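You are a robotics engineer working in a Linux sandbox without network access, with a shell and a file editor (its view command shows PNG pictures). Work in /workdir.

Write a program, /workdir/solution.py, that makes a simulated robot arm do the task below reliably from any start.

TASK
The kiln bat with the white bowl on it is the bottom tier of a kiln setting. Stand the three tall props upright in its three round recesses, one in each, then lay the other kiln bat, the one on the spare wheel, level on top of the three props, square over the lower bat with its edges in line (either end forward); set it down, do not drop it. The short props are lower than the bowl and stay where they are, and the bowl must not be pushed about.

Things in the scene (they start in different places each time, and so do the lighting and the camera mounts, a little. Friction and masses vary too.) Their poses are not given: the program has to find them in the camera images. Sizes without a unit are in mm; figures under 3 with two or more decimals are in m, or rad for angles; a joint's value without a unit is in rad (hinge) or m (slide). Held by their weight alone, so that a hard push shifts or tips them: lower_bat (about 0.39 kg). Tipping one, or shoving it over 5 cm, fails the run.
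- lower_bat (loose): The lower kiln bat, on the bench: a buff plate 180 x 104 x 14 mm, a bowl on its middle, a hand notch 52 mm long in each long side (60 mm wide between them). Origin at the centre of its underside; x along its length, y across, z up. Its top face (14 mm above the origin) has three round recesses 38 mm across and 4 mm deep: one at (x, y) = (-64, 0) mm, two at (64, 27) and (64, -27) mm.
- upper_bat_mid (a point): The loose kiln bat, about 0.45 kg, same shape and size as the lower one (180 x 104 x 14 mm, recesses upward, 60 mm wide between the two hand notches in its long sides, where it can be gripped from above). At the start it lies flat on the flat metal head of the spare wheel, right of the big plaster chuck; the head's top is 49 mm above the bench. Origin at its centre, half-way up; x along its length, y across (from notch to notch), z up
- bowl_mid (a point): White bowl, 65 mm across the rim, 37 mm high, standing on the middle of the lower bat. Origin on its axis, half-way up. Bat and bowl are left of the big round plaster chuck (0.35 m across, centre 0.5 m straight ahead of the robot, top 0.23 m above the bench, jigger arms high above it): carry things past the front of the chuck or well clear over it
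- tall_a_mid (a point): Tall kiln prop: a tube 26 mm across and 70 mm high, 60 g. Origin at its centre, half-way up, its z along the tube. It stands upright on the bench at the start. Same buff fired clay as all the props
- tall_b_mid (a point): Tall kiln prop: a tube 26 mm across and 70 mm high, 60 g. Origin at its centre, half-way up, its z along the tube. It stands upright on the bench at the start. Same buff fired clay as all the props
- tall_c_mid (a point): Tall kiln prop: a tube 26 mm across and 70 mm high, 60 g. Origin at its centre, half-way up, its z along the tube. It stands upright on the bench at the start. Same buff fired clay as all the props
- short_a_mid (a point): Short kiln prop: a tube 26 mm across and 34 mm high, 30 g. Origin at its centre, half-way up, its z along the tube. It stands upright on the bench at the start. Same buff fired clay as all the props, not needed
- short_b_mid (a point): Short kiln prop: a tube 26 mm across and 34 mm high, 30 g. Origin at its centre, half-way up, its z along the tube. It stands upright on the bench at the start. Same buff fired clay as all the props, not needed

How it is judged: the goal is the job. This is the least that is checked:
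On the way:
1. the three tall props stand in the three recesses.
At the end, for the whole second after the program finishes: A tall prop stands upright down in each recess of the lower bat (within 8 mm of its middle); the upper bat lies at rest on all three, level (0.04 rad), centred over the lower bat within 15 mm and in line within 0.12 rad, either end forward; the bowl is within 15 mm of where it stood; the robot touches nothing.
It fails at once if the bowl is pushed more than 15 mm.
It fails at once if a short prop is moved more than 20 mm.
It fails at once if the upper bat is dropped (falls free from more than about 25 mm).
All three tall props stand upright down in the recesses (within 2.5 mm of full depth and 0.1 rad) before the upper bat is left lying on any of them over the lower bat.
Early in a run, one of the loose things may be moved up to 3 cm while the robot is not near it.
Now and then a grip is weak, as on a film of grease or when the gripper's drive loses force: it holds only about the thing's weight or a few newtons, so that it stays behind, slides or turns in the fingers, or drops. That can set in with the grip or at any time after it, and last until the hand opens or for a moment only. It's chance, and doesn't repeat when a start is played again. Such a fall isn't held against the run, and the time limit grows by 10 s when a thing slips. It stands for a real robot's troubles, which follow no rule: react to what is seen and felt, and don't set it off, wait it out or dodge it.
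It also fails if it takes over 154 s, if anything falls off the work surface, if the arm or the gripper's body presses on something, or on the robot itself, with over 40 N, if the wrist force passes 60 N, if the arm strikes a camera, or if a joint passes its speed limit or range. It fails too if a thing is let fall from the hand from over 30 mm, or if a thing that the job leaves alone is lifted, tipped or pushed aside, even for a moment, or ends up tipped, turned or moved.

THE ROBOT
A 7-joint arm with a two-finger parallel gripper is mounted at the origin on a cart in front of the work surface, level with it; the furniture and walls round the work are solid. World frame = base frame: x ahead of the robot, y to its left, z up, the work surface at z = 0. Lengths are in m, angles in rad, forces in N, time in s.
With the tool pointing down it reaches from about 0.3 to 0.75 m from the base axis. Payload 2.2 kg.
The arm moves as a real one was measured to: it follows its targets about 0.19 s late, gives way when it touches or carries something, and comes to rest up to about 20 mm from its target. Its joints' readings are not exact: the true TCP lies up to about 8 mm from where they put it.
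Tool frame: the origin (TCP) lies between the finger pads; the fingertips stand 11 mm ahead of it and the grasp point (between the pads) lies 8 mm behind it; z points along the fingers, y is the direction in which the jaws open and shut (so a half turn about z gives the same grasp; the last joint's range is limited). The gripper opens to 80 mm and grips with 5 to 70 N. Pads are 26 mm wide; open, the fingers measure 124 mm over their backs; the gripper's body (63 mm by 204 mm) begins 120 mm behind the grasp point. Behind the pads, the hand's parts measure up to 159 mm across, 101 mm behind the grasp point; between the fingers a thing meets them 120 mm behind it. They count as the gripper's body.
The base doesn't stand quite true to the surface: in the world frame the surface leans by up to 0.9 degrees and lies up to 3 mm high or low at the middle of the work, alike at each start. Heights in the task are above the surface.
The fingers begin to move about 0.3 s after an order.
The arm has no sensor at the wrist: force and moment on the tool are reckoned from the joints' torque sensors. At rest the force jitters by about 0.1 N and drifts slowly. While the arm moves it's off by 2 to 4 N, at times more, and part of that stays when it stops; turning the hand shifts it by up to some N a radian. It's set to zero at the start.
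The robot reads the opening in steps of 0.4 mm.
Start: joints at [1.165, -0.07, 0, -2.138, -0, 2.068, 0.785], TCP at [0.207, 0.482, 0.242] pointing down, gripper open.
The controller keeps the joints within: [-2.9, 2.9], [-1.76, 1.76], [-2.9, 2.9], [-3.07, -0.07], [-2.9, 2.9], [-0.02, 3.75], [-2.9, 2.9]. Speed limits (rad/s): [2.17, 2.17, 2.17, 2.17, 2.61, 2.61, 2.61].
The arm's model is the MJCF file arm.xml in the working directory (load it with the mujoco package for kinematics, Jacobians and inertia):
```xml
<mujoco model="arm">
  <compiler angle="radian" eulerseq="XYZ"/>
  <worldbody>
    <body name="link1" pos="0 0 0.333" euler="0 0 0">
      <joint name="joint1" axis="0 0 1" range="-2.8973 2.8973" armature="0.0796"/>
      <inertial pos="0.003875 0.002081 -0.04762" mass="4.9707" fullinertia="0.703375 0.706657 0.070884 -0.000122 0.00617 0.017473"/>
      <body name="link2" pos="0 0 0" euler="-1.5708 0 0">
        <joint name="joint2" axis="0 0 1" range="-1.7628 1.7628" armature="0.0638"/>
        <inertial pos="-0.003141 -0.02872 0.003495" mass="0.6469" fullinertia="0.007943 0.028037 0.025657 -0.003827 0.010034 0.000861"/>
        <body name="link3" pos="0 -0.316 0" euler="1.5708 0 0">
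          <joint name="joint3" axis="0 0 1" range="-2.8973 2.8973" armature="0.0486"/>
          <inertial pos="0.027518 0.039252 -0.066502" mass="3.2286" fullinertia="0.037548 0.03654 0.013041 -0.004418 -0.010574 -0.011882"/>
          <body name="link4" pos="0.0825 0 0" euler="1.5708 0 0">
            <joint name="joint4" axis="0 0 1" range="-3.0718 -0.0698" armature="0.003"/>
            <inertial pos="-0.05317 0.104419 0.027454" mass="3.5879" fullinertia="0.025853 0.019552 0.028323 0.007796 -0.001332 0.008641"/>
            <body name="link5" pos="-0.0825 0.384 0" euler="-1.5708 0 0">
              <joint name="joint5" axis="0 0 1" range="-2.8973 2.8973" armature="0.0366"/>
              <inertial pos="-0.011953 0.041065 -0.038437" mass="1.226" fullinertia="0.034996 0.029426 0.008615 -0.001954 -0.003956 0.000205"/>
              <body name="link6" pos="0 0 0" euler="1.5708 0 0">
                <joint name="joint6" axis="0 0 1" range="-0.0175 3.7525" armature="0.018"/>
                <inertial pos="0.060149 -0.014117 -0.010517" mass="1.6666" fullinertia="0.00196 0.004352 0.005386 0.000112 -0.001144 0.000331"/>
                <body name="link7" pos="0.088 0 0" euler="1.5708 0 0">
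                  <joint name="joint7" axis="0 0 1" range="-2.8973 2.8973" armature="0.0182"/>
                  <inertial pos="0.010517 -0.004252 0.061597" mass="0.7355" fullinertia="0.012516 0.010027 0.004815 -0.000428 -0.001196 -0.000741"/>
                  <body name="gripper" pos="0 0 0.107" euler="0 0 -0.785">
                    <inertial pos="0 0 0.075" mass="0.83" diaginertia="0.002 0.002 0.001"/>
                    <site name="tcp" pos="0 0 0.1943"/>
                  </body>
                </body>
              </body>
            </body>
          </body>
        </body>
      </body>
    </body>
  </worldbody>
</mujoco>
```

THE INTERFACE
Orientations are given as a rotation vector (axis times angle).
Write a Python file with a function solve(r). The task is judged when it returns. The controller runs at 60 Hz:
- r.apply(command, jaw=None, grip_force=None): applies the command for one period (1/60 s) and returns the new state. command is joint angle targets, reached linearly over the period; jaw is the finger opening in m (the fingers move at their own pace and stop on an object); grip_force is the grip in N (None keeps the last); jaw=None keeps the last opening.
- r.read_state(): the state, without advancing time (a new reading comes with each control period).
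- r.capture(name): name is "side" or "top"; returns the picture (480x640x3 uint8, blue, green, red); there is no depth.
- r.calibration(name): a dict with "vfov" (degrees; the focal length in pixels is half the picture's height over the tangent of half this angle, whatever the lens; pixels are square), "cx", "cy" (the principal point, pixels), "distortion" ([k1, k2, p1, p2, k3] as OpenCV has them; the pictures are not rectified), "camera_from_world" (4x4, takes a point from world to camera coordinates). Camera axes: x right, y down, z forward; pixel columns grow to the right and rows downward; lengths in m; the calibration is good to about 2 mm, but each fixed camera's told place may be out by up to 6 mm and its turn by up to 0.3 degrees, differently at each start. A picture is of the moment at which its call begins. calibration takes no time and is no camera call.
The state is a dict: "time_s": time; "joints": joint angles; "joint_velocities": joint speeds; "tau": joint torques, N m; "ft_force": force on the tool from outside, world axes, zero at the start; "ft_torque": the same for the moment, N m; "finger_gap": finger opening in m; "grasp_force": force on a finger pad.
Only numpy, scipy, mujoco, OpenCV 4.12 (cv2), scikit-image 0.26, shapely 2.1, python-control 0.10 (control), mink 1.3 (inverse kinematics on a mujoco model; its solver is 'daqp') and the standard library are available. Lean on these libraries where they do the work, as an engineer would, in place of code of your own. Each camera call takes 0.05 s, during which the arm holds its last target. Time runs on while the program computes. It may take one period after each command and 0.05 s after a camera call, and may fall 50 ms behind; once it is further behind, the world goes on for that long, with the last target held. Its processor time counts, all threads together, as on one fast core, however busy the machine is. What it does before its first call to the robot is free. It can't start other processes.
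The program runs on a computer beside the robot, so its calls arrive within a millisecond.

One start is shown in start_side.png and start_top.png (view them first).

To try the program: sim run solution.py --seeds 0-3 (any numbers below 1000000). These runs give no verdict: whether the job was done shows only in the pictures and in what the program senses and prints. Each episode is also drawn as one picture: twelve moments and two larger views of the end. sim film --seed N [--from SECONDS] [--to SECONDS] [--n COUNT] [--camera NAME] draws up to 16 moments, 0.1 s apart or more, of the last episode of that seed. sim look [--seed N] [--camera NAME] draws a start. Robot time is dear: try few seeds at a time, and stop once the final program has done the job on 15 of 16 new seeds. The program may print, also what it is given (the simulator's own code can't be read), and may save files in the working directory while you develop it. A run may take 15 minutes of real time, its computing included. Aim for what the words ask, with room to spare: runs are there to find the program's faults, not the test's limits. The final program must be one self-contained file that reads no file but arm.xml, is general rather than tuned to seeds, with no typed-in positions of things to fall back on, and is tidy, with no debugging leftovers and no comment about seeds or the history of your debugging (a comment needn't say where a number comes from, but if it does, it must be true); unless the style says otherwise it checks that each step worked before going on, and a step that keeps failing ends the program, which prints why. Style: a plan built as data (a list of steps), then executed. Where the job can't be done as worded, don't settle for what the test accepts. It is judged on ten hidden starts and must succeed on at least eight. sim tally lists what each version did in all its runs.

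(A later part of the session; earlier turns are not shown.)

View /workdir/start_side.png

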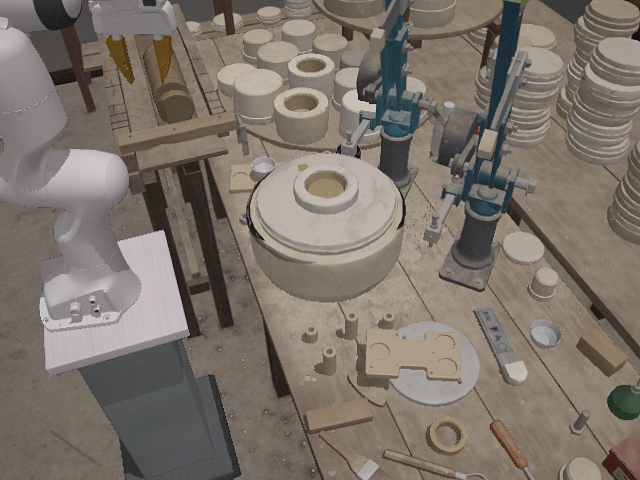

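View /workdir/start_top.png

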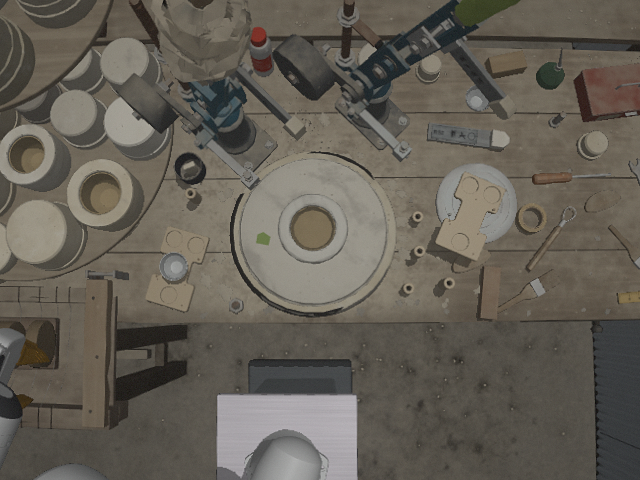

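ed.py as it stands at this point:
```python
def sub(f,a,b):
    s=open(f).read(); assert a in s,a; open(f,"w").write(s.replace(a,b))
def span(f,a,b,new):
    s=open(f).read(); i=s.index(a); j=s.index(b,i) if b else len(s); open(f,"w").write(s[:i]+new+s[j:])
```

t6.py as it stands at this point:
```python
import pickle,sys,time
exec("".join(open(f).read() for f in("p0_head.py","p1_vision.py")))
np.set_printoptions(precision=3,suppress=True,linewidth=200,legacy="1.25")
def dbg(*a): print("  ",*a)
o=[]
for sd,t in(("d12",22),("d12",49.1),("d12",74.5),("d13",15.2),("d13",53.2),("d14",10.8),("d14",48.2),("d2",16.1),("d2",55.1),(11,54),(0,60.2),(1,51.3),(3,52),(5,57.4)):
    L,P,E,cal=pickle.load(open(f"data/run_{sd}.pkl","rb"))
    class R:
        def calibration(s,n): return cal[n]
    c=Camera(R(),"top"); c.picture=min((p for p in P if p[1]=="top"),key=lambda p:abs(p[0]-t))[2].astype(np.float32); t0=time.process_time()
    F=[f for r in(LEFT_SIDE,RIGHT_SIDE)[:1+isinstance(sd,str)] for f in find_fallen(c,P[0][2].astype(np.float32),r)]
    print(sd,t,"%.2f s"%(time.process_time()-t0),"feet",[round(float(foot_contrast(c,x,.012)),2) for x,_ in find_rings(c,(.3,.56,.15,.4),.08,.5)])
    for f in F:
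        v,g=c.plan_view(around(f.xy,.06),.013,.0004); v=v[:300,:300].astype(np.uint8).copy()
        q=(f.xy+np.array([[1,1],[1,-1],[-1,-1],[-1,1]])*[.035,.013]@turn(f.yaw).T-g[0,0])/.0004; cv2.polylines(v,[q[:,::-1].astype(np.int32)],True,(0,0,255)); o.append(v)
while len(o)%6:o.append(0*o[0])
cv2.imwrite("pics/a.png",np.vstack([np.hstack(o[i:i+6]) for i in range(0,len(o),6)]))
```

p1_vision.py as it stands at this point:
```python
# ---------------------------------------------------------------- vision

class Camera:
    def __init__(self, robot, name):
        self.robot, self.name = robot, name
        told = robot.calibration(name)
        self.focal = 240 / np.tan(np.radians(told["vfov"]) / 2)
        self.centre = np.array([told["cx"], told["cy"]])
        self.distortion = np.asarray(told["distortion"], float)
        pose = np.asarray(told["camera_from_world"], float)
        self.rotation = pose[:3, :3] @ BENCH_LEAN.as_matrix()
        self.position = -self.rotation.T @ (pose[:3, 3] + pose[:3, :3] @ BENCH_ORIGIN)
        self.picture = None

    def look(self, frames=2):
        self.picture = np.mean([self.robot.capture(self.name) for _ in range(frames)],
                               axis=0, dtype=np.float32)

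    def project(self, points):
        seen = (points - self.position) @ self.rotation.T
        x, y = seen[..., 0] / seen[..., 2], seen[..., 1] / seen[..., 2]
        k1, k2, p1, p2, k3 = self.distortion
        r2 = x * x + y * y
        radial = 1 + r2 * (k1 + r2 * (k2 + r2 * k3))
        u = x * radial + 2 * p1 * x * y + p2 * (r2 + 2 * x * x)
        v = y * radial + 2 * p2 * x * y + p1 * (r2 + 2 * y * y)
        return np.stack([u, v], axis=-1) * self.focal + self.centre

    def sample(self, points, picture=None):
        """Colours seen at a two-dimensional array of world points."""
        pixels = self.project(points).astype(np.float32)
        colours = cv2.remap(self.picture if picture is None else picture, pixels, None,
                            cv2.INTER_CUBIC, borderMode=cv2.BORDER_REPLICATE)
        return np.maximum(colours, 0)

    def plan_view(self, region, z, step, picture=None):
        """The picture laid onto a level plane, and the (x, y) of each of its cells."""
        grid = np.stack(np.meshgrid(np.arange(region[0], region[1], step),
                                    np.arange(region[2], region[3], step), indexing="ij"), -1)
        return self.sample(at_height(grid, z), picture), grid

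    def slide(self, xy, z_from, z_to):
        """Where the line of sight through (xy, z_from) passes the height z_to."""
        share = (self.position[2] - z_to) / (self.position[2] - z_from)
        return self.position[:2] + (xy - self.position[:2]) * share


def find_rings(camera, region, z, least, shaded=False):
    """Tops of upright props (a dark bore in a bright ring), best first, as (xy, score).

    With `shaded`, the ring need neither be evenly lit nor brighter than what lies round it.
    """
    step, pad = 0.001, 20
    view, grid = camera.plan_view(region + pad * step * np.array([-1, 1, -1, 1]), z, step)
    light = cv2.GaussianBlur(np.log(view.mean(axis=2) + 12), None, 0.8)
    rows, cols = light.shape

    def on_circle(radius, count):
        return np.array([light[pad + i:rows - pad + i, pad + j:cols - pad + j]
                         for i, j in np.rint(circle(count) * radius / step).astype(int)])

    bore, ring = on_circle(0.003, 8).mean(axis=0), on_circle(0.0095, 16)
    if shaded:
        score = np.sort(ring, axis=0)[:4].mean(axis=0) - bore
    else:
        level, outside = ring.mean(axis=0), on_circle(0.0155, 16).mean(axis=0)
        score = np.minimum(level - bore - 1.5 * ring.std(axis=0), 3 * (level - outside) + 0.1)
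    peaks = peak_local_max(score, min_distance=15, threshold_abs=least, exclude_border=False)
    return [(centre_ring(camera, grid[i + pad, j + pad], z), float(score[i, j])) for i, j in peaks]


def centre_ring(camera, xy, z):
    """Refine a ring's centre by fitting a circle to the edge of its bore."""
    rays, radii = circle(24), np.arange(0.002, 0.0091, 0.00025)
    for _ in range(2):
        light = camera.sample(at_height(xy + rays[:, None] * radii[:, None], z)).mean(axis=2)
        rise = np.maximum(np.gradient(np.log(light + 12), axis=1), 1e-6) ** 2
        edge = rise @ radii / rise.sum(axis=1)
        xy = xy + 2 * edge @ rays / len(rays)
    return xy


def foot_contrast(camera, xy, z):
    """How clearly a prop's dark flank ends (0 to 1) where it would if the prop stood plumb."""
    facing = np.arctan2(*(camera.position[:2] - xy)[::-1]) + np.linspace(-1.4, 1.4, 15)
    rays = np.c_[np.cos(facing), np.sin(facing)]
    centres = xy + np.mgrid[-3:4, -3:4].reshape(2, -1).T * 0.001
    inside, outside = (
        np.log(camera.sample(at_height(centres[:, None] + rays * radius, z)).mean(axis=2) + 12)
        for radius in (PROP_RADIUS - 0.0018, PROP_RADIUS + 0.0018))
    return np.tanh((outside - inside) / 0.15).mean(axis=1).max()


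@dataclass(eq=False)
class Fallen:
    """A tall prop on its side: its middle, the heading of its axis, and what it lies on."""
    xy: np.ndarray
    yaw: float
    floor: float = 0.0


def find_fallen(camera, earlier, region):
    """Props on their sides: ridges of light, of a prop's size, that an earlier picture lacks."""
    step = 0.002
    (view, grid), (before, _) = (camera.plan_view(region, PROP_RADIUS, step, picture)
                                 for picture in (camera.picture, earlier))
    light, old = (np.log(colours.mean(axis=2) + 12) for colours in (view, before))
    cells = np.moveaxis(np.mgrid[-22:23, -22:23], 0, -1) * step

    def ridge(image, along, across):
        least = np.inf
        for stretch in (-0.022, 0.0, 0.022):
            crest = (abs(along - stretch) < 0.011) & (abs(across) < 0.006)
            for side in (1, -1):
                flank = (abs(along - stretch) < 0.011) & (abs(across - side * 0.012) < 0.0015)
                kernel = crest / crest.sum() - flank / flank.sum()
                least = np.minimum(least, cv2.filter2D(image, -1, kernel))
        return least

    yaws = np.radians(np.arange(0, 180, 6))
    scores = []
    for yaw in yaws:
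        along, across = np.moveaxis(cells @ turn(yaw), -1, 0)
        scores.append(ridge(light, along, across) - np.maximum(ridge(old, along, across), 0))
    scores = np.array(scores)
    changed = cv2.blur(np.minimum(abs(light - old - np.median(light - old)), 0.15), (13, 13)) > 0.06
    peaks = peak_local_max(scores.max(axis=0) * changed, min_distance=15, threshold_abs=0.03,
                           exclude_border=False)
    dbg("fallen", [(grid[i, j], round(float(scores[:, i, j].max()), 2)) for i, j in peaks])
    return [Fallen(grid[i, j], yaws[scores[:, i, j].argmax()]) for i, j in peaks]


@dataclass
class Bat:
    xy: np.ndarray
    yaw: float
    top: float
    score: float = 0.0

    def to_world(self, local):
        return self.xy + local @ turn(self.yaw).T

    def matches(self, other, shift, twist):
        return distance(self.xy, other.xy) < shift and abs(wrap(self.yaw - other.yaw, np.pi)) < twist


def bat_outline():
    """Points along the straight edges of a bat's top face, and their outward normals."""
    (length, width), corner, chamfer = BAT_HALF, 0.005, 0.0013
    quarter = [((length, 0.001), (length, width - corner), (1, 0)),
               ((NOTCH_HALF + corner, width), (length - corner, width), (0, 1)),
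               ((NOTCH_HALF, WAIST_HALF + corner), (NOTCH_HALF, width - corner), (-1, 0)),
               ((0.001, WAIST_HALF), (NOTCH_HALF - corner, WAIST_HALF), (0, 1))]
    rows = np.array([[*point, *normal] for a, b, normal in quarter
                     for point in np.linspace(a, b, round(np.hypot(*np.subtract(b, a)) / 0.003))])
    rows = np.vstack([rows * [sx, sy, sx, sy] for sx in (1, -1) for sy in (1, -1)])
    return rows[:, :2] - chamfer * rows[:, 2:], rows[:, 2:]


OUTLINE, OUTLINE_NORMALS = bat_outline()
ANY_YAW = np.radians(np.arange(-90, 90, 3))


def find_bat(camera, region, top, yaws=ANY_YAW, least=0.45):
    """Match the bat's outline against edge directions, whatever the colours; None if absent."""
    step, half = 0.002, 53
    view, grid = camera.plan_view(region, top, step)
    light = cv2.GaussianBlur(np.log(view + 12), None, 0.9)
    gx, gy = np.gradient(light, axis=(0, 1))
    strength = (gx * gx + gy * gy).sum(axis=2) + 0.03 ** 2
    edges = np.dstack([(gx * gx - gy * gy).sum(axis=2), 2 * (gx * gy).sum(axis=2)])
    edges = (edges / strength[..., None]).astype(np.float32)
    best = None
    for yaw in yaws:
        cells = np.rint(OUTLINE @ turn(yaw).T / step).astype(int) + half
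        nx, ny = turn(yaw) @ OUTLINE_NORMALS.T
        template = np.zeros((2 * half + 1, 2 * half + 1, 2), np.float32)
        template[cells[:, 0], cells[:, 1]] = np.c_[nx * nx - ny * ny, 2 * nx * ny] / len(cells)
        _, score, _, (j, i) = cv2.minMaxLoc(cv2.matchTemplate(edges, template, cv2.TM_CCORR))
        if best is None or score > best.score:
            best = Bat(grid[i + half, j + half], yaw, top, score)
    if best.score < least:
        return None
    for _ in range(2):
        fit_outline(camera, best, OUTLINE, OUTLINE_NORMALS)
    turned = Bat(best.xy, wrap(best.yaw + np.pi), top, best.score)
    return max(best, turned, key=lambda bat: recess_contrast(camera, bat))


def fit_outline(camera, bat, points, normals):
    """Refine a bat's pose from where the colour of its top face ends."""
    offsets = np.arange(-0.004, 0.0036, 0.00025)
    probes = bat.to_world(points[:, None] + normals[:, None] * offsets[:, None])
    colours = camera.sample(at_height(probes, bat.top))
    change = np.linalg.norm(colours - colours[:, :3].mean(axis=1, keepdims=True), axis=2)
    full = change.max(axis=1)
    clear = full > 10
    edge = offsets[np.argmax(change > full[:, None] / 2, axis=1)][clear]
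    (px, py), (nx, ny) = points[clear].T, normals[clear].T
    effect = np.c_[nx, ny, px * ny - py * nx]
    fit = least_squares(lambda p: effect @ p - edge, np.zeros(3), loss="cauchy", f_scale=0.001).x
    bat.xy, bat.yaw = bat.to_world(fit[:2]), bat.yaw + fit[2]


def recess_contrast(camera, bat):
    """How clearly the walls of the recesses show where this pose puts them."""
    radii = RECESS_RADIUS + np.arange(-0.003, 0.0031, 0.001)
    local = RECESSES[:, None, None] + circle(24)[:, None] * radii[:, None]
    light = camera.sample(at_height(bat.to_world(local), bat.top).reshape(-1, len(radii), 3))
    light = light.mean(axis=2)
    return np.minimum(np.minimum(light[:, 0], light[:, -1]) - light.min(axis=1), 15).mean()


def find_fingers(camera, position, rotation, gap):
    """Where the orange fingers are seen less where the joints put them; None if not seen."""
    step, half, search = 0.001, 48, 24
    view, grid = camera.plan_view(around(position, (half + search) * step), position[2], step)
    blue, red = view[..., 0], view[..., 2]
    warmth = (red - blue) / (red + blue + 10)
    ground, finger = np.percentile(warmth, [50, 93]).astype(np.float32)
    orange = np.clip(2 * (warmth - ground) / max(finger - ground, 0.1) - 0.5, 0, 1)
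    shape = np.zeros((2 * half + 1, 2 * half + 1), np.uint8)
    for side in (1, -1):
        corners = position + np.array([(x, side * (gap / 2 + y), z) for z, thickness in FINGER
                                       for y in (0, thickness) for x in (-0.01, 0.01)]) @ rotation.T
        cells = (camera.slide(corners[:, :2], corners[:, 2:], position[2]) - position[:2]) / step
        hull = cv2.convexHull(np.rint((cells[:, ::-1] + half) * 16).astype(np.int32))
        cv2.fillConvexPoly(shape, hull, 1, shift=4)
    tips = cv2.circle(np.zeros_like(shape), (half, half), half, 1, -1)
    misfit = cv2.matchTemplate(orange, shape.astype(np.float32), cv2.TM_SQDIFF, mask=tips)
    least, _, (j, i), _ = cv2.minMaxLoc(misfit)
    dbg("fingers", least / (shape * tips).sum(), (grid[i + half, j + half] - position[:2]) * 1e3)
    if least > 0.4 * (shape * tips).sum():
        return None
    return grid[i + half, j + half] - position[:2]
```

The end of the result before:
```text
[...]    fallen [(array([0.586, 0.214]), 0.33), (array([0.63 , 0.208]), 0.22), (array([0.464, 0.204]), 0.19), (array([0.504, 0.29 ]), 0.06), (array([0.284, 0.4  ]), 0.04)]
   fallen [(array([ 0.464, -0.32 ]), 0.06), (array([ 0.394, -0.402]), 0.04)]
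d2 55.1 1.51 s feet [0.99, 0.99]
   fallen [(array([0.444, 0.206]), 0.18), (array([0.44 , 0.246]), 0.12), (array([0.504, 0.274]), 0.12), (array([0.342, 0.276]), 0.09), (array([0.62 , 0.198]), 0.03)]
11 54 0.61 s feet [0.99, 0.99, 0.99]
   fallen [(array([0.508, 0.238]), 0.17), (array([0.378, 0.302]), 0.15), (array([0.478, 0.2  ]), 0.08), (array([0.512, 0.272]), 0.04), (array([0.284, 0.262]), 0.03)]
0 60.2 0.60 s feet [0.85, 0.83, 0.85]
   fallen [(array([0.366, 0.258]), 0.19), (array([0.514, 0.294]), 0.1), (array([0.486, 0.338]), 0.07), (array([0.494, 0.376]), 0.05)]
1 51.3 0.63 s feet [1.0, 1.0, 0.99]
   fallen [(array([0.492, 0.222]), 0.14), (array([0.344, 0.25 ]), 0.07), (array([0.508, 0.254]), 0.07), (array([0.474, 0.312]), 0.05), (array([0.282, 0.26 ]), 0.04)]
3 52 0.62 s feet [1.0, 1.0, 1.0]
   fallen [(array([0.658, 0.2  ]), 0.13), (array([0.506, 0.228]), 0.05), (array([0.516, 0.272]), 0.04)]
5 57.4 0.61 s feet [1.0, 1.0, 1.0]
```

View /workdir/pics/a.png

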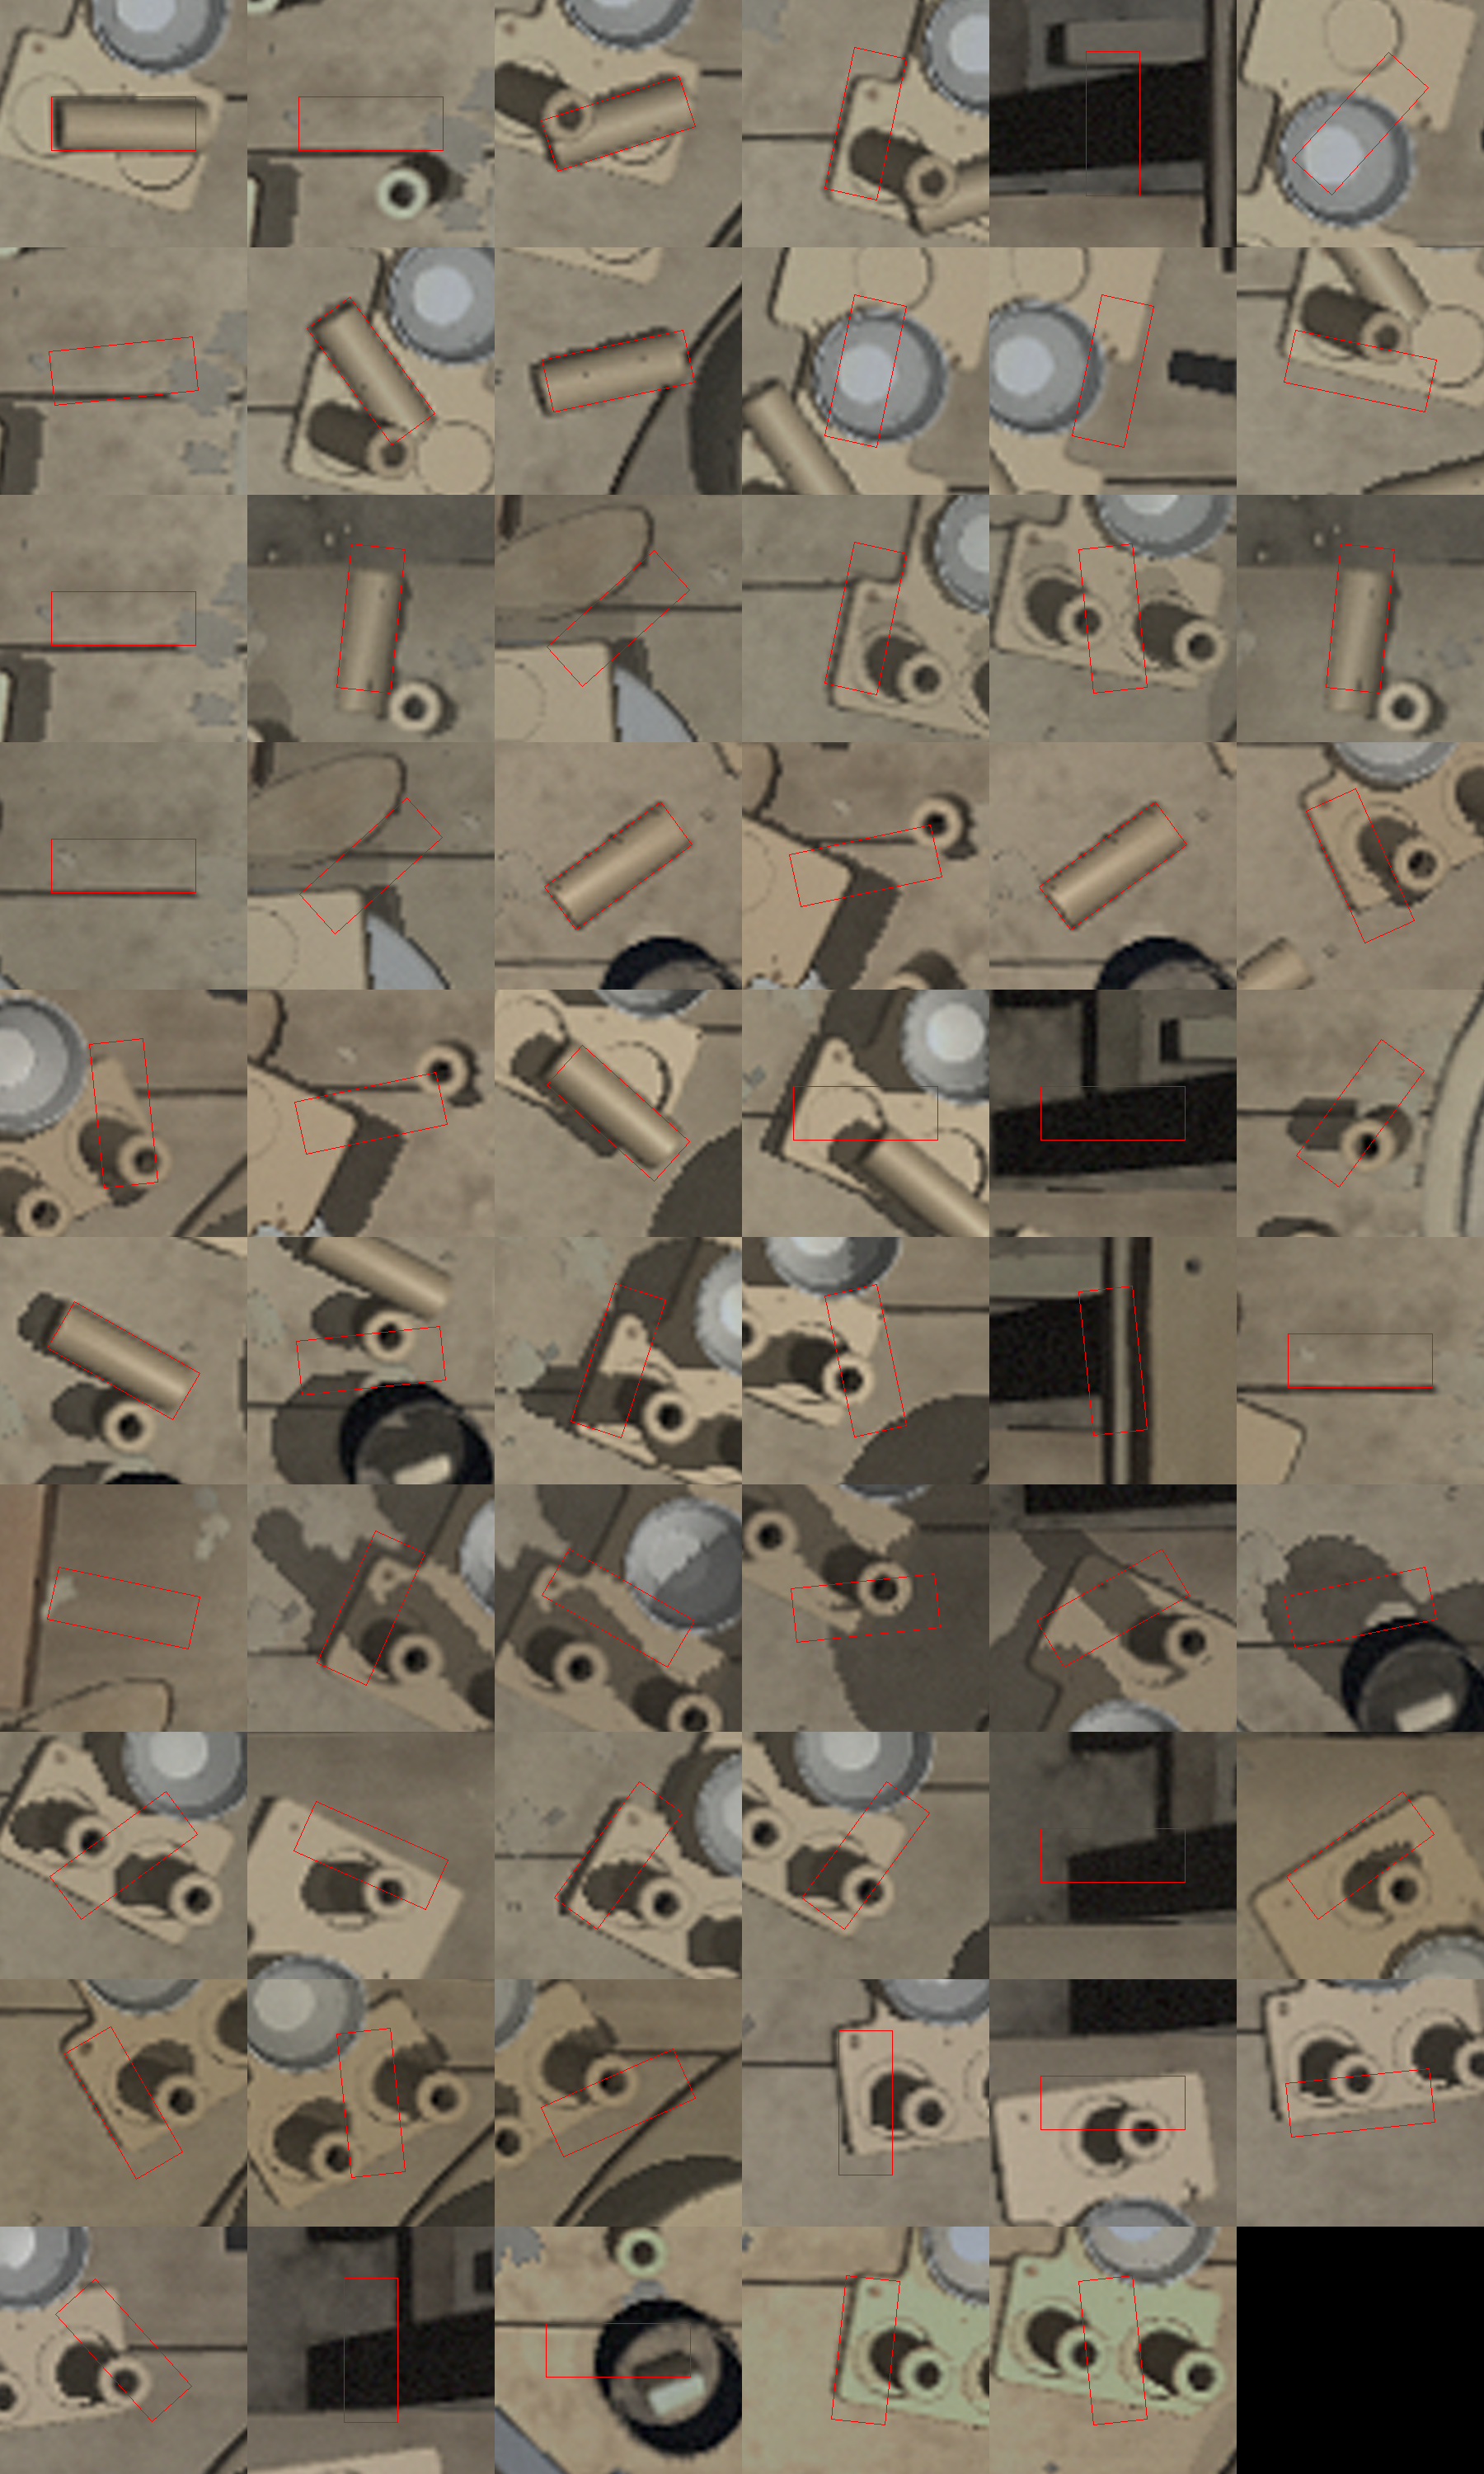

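```bash
cd /workdir; python - <<'E'
from ed import *
span("p1_vision.py","    floor: float = 0.0","@dataclass\nclass Bat",'''    score: float
    floor: float = 0.0


def find_fallen(camera, earlier, region):
    """Props on their sides: patches shaded like a cylinder that an earlier picture lacks."""
    step, half = 0.0015, 25
    region = region + half * step * np.array([-1, 1, -1, 1])
    (view, grid), (before, _) = (camera.plan_view(region, PROP_RADIUS, step, picture)
                                 for picture in (camera.picture, earlier))
    light, old = view.mean(axis=2) + 12, before.mean(axis=2) + 12
    cells = np.moveaxis(np.mgrid[-half:half + 1, -half:half + 1], 0, -1) * step
    yaws, scores = np.radians(np.arange(0, 180, 5)), []
    for yaw in yaws:
        along, across = np.moveaxis(abs(cells @ turn(yaw)), -1, 0)
        shading = np.sqrt(np.maximum(1 - (across / PROP_RADIUS) ** 2, 0)).astype(np.float32)
        inside = ((along < TALL / 2) & (across < PROP_RADIUS - 0.001)).astype(np.uint8)
        scores.append(cv2.matchTemplate(light, shading, cv2.TM_CCOEFF_NORMED, mask=inside))
    scores = np.nan_to_num(scores, posinf=0)
    change = np.log(light / old)
    changed = cv2.blur(np.minimum(abs(change - np.median(change)), 0.15), (17, 17)) > 0.05
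    best = scores.max(axis=0) * changed[half:-half, half:-half]
    peaks = peak_local_max(best, min_distance=15, threshold_abs=0.5, exclude_border=False)
    dbg("fallen", [(grid[i + half, j + half], round(float(best[i, j]), 2)) for i, j in peaks])
    return [Fallen(grid[i + half, j + half], yaws[scores[:, i, j].argmax()], best[i, j])
            for i, j in peaks]


''')
E
python t6.py | grep -v "fallen \[\]"
```

View /workdir/pics/a.png

```text
   fallen [(array([0.49 , 0.289]), 0.9)]
   fallen [(array([ 0.462, -0.312]), 0.62)]
d12 22 1.88 s feet []
   fallen [(array([0.499, 0.303]), 0.75), (array([0.468, 0.276]), 0.55), (array([0.408, 0.258]), 0.52)]
   fallen [(array([ 0.484, -0.296]), 0.61)]
d12 49.1 1.93 s feet [0.33]
   fallen [(array([0.574, 0.304]), 0.88), (array([0.46 , 0.268]), 0.87)]
   fallen [(array([ 0.484, -0.287]), 0.61)]
d12 74.5 1.94 s feet [0.35]
   fallen [(array([ 0.355, -0.303]), 0.85), (array([ 0.649, -0.399]), 0.52), (array([ 0.487, -0.363]), 0.52), (array([ 0.552, -0.405]), 0.51), (array([ 0.487, -0.491]), 0.51)]
d13 15.2 1.88 s feet []
   fallen [(array([0.513, 0.273]), 0.5), (array([0.49 , 0.235]), 0.5)]
   fallen [(array([ 0.355, -0.303]), 0.85), (array([ 0.466, -0.32 ]), 0.64), (array([ 0.489, -0.353]), 0.54), (array([ 0.649, -0.399]), 0.52), (array([ 0.552, -0.405]), 0.51), (array([ 0.487, -0.491]), 0.51)]
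d13 53.2 1.87 s feet [1.0, 1.0]
   fallen [(array([0.594, 0.21 ]), 0.92)]
   fallen [(array([ 0.477, -0.377]), 0.59), (array([ 0.532, -0.369]), 0.51)]
d14 10.8 1.85 s feet []
   fallen [(array([0.594, 0.21 ]), 0.92), (array([0.535, 0.264]), 0.58)]
   fallen [(array([ 0.477, -0.377]), 0.59), (array([ 0.535, -0.371]), 0.51), (array([ 0.529, -0.32 ]), 0.51)]
d14 48.2 1.82 s feet [1.0, 1.0]
   fallen [(array([0.517, 0.258]), 0.83)]
   fallen [(array([ 0.466, -0.347]), 0.62)]
d2 16.1 1.87 s feet []
   fallen [(array([0.586, 0.216]), 0.89), (array([0.289, 0.405]), 0.64), (array([0.631, 0.205]), 0.6)]
   fallen [(array([ 0.466, -0.32 ]), 0.62), (array([ 0.399, -0.393]), 0.51)]
d2 55.1 1.89 s feet [0.99, 0.99]
   fallen [(array([0.37 , 0.285]), 0.59), (array([0.445, 0.253]), 0.57)]
11 54 0.92 s feet [0.99, 0.99, 0.99]
0 60.2 0.90 s feet [0.85, 0.83, 0.85]
   fallen [(array([0.36 , 0.267]), 0.54)]
1 51.3 0.88 s feet [1.0, 1.0, 0.99]
3 52 0.90 s feet [1.0, 1.0, 1.0]
5 57.4 0.92 s feet [1.0, 1.0, 1.0]
```

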